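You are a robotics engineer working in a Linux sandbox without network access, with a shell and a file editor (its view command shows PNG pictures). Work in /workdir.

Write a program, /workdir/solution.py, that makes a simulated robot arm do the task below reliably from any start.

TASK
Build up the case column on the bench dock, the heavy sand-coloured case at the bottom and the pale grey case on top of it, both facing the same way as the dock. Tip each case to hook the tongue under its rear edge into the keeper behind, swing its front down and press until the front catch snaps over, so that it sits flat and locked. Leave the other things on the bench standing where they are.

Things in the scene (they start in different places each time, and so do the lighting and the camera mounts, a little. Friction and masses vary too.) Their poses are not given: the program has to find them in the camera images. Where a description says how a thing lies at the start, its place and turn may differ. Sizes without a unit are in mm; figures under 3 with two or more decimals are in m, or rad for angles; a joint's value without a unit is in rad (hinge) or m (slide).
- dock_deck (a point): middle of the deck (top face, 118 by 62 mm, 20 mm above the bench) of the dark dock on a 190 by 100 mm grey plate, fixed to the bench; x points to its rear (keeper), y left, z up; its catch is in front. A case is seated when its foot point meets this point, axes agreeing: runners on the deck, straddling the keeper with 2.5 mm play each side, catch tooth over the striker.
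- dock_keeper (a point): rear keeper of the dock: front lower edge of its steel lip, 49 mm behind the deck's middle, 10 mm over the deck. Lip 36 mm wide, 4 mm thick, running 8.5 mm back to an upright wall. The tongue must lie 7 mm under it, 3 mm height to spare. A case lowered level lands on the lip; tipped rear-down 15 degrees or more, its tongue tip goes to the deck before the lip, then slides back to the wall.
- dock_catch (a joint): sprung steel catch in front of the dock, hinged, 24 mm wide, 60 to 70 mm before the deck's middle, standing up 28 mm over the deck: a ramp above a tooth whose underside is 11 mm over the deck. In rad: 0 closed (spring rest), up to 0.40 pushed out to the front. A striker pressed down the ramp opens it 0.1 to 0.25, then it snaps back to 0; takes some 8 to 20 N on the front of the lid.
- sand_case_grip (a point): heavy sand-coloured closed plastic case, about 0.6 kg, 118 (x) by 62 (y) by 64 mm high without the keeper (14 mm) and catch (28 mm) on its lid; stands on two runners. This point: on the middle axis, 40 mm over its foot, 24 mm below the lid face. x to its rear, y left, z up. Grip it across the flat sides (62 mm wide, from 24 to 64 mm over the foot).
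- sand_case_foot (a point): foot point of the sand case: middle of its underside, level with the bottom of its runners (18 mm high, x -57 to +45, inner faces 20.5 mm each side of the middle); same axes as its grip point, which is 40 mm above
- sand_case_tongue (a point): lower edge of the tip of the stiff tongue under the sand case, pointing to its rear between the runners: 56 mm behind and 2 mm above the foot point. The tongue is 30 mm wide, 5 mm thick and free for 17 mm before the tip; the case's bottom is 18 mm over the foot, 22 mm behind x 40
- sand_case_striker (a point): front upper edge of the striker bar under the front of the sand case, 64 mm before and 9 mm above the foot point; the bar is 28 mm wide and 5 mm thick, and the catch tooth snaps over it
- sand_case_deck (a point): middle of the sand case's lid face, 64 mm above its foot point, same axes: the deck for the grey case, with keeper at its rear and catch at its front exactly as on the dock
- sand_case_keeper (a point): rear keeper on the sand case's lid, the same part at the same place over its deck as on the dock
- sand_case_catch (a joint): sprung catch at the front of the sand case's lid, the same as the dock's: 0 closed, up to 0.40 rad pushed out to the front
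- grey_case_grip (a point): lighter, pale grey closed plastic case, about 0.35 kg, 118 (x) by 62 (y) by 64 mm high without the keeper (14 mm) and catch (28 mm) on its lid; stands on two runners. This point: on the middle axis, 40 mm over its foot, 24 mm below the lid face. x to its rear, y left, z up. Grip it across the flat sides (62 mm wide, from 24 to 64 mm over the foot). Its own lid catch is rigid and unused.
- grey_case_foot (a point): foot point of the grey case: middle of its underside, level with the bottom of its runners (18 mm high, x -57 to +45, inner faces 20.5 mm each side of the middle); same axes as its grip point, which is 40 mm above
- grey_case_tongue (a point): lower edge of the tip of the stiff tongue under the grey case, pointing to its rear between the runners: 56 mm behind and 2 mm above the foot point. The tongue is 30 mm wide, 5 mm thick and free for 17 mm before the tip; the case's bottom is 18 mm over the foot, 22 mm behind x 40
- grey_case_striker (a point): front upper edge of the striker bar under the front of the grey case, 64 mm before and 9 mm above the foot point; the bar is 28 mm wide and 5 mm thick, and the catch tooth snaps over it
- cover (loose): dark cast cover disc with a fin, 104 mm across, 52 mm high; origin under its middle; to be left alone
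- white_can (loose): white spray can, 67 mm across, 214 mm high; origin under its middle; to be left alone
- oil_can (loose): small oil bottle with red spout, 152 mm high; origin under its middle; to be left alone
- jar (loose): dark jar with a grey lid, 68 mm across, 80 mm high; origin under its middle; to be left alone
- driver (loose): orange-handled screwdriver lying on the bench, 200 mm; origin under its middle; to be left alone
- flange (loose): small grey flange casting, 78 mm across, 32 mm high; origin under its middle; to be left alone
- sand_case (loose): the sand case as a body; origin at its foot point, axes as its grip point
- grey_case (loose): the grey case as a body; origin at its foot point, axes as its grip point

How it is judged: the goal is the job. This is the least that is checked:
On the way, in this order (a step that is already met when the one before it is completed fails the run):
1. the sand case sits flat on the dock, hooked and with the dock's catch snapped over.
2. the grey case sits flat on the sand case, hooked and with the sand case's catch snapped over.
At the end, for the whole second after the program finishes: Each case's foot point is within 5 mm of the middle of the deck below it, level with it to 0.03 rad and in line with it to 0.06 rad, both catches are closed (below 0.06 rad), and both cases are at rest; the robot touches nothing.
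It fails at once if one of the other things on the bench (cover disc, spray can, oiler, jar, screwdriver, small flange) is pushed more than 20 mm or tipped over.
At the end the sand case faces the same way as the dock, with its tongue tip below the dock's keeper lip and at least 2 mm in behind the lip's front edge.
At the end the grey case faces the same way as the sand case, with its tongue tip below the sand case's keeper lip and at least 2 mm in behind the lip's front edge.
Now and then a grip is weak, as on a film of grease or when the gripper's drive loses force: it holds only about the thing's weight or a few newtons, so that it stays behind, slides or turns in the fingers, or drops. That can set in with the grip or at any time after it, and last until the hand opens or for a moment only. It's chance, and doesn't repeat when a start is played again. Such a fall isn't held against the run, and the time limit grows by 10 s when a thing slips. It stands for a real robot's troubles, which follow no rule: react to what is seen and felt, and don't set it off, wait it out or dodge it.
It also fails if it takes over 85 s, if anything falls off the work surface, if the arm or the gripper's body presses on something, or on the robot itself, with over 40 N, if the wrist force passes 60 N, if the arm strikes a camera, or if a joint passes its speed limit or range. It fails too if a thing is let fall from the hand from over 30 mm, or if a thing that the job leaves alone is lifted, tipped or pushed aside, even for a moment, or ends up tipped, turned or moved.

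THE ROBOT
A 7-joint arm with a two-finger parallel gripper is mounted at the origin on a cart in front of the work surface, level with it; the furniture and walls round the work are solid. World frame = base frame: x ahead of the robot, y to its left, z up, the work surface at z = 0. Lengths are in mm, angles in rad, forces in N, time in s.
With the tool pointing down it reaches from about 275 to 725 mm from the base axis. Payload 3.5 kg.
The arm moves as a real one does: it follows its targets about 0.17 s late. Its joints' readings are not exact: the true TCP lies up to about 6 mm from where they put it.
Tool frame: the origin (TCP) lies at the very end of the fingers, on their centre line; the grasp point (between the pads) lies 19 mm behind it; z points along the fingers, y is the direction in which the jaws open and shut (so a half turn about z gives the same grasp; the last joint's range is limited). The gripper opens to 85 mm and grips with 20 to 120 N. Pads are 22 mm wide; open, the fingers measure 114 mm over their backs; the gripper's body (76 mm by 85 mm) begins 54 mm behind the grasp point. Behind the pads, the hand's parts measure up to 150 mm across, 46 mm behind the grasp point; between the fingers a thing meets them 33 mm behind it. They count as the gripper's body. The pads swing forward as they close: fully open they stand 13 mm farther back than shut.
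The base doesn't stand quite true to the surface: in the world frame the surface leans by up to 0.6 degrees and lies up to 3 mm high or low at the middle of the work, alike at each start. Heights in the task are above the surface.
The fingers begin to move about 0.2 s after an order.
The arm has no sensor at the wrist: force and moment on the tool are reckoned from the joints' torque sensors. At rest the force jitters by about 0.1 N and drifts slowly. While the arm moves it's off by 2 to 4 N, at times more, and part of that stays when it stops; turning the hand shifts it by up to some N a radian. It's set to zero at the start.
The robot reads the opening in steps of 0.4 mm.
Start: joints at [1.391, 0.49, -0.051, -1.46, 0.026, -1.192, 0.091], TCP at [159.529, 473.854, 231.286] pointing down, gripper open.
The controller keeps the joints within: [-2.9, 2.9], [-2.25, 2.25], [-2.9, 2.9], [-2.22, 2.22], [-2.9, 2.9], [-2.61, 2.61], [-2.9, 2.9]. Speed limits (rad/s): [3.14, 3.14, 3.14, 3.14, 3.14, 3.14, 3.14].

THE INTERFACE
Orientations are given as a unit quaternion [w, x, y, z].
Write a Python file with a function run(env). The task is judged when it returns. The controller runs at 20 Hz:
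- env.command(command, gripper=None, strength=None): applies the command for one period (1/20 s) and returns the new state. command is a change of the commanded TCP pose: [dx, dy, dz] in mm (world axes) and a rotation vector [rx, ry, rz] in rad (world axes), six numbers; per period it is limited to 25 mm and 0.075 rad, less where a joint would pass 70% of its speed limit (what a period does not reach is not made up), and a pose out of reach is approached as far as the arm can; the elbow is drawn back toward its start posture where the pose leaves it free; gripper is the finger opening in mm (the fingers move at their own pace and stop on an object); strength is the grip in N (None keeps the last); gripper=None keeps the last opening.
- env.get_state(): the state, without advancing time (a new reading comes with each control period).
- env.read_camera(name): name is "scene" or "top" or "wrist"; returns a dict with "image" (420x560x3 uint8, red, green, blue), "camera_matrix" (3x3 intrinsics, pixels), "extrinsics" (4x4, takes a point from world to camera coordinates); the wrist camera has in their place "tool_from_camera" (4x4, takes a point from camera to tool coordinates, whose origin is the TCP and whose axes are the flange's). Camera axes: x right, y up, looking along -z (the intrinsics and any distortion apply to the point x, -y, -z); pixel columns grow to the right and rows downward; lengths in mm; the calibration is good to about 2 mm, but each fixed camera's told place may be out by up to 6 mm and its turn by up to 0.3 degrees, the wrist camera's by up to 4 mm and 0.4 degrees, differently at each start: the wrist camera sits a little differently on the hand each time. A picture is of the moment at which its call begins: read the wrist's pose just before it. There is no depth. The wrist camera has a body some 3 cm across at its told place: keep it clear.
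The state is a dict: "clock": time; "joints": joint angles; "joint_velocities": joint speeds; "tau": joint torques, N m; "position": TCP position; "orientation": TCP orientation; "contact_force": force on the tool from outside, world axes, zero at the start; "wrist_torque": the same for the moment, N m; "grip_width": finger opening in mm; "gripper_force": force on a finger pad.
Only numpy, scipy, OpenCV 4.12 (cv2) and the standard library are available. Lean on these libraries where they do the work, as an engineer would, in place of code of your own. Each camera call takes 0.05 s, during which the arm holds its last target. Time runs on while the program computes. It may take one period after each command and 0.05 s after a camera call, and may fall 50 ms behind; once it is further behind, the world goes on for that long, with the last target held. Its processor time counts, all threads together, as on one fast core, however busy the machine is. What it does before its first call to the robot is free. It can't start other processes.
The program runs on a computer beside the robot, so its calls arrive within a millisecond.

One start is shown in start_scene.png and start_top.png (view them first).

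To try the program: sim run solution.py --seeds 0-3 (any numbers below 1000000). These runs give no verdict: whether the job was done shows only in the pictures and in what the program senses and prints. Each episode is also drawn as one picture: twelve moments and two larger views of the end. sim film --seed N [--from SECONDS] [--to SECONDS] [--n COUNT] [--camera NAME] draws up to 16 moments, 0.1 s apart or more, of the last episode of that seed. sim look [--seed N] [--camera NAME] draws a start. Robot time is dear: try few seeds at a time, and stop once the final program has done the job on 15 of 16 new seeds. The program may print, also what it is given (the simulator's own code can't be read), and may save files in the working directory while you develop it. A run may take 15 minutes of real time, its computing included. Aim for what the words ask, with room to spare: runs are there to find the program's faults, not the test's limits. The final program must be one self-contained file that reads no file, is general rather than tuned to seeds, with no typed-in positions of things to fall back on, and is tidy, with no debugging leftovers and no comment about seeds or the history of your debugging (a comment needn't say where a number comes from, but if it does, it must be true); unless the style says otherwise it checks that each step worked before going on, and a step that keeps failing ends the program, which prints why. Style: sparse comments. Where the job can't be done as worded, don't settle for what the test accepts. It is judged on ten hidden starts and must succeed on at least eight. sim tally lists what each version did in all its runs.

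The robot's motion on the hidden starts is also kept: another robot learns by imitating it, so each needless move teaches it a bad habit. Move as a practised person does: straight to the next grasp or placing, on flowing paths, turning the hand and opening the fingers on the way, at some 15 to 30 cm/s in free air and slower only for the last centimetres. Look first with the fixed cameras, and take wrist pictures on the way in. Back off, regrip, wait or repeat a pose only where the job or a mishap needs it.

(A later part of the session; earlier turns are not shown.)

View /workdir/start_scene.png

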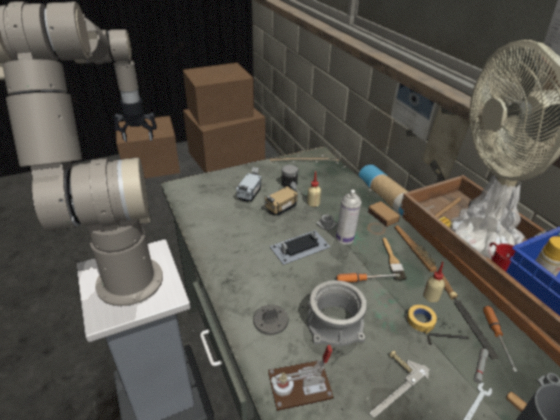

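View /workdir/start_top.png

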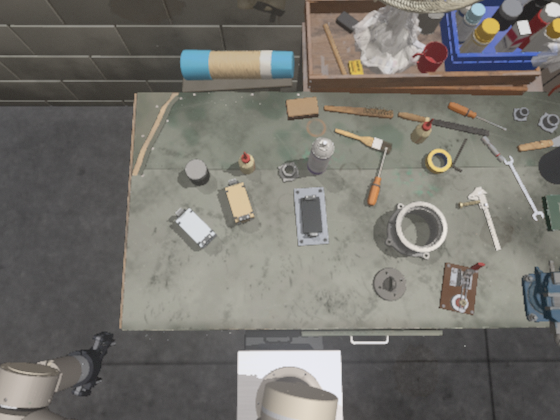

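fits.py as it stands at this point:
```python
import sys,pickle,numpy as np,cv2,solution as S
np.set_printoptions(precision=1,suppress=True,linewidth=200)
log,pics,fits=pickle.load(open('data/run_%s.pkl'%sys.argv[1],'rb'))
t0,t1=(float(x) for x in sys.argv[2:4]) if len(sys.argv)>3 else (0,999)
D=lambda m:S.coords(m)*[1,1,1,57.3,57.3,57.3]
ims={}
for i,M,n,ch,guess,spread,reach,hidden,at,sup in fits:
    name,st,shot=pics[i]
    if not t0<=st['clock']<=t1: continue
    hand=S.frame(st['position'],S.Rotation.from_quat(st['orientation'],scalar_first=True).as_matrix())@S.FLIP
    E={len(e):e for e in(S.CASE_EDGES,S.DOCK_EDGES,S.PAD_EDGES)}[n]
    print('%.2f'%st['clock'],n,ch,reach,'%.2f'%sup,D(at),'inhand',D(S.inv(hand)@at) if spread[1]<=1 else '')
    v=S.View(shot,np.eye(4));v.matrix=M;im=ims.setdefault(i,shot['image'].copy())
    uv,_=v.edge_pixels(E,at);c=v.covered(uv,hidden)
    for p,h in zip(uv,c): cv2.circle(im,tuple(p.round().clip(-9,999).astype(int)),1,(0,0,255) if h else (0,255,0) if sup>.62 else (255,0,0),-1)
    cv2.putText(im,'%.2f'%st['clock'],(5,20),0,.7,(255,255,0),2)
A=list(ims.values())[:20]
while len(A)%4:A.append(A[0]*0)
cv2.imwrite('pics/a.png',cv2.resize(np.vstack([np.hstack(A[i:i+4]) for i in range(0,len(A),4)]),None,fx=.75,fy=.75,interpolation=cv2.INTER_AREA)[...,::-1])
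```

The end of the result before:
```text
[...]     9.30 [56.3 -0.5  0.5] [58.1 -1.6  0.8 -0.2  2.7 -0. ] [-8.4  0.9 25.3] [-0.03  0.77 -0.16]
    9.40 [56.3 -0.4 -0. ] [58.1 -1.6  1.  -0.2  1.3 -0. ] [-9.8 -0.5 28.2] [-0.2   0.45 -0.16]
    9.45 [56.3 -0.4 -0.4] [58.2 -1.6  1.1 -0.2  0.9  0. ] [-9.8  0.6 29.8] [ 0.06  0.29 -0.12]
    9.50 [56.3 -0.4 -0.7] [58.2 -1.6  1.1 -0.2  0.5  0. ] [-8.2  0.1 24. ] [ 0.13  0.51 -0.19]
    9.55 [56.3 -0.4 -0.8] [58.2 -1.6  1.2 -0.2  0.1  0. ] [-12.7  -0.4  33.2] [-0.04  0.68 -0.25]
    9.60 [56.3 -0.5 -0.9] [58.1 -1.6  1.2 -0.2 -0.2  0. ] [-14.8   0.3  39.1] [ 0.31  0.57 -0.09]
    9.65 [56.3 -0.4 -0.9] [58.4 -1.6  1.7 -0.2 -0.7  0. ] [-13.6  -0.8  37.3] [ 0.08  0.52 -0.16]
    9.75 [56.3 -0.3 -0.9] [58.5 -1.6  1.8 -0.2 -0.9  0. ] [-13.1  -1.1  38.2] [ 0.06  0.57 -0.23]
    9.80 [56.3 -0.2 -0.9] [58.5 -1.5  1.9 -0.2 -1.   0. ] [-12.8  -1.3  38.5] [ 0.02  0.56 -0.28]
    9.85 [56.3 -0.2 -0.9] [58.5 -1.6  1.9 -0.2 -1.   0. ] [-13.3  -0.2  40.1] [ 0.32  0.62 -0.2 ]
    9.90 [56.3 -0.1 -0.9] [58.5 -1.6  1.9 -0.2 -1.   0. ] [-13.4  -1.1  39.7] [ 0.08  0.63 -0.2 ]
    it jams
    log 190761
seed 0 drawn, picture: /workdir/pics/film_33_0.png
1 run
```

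```bash
cd /workdir; python3 fits.py 190761 0.04 99
```

View /workdir/pics/a.png

View /workdir/pics/film_33_0.png

```text
0.05 48 1 16 0.83 [158.5 471.3 228.5  71.8   0.5   0.3] inhand 
0.05 100 2 3 0.69 [629.2 317.1  -0.1 125.4  -0.    0. ] inhand 
0.05 100 2 3 0.99 [628.9 317.3  -0.1 -54.6  -0.    0. ] inhand 
1.30 100 0 20 0.90 [477.5 296.6  -6.2  85.1   0.7   0.1] inhand 
1.55 100 0 20 0.95 [477.6 296.2  -6.8  85.    1.1  -0. ] inhand 
1.80 100 0 20 0.90 [476.9 296.6  -6.9  85.    1.1   0.1] inhand 
2.05 100 0 20 0.98 [476.3 296.9  -6.6  85.    1.1   0.4] inhand 
2.30 100 0 20 1.00 [476.2 297.   -6.5  85.1   1.1   0.5] inhand 
3.05 100 0 8 0.99 [476.6 297.1  -5.8  85.1   1.4   0.5] inhand [ -3.5   0.4 -24.5  -0.1  10.5   0.1]
3.40 100 0 8 0.95 [473.7 295.   -5.3  85.1   1.8   0.9] inhand [ -3.6   0.4 -24.6  -0.1  10.6   0.1]
3.65 100 0 8 0.98 [474.1 296.2  36.7  84.9   1.4   0.9] inhand [ -3.2   0.4 -24.7  -0.1  10.3   0.1]
3.90 100 0 8 0.95 [476.4 296.6  93.8  84.6   1.2   0.6] inhand [ -3.2   0.5 -24.8  -0.1  10.3   0.1]
4.15 100 0 8 0.95 [480.5 274.5 110.6  77.2   2.6   0.4] inhand [ -3.3   0.5 -24.8  -0.1  10.3   0.1]
4.40 100 0 8 0.94 [485.  231.2 112.6  62.9   5.    0.4] inhand [ -3.2   0.4 -24.8  -0.1  10.3   0.1]
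4.65 100 0 8 0.94 [487.2 186.  111.2  47.8   7.8   0.5] inhand [ -3.2   0.4 -24.8  -0.1  10.3   0.1]
4.90 100 0 8 0.94 [491.7 140.8 110.9  32.4  10.4   0.4] inhand [ -3.2   0.4 -24.8  -0.1  10.3   0.1]
4.90 148 2 25 0.83 [554.4  15.6  15.8  -6.    0.6  -0.4] inhand 
5.15 100 0 8 0.90 [496.   95.6 110.6  17.1  13.    0.3] inhand [ -3.1   0.4 -24.8  -0.1  10.2   0.1]
5.15 148 2 8 0.87 [554.3  16.4  15.5  -6.2   0.9  -0.6] inhand 
5.40 100 0 8 0.95 [500.4  48.5 108.    1.7  15.9  -0.1] inhand [ -3.1   0.4 -24.9  -0.1  10.2   0.1]
5.40 148 2 8 0.88 [554.2  17.3  15.8  -5.9   0.8  -0.6] inhand 
5.65 100 0 8 0.94 [514.7  22.1  80.9  -6.1  17.9  -0.6] inhand [ -3.1   0.4 -24.8  -0.1  10.2   0.1]
5.65 148 2 8 0.89 [554.1  18.   16.3  -6.    1.   -0.7] inhand 
5.90 100 0 8 0.95 [531.5  19.8  52.1  -6.4  18.1  -0.8] inhand [ -3.1   0.4 -24.9  -0.1  10.2   0.1]
5.90 148 2 8 0.92 [553.9  18.2  17.3  -6.1   1.6  -0.8] inhand 
6.15 100 0 8 0.95 [541.4  18.4  36.1  -6.6  18.2  -0.9] inhand [ -3.1   0.3 -24.9  -0.1  10.2   0.1]
6.15 148 2 8 0.89 [553.8  18.5  17.8  -6.1   1.5  -0.8] inhand 
6.50 100 0 8 0.95 [542.9  18.9  34.9  -6.6  18.5  -0.9] inhand [ -3.1   0.3 -24.9  -0.1  10.2   0. ]
6.85 100 0 8 0.96 [542.6  18.4  32.1  -6.6  18.5  -0.9] inhand [ -3.1   0.3 -24.9  -0.1  10.1   0.1]
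7.20 100 0 8 0.98 [544.   18.3  32.   -6.6  18.4  -0.9] inhand [ -3.    0.3 -24.8  -0.1  10.1   0.1]
7.55 100 0 8 0.97 [550.6  18.1  32.2  -6.6  18.6  -0.9] inhand [ -3.    0.3 -24.9  -0.1  10.1   0.1]
7.90 100 0 8 0.98 [555.9  17.   32.   -6.6  18.6  -0.9] inhand [ -3.1   0.3 -24.8  -0.1  10.1   0.1]
8.25 100 0 8 0.97 [556.   16.9  31.   -6.6  17.7  -0.9] inhand [ -2.9   0.3 -24.9  -0.1  10.    0.1]
8.60 100 0 8 0.99 [555.4  16.9  27.5  -6.5  14.   -0.9] inhand [ -3.1   0.4 -24.8  -0.1  10.2   0.1]
8.95 100 0 8 0.94 [555.3  17.   23.   -6.5   9.1  -0.9] inhand [ -3.1   0.3 -24.9  -0.1  10.1   0. ]
9.30 100 0 8 0.93 [555.7  16.8  19.3  -6.4   4.2  -0.8] inhand [ -2.9   0.3 -24.8  -0.1   9.9   0.1]
9.65 100 0 8 0.97 [556.   16.8  16.8  -6.3   0.8  -0.8] inhand [ -2.7   0.3 -24.7  -0.1   9.7   0.1]
```

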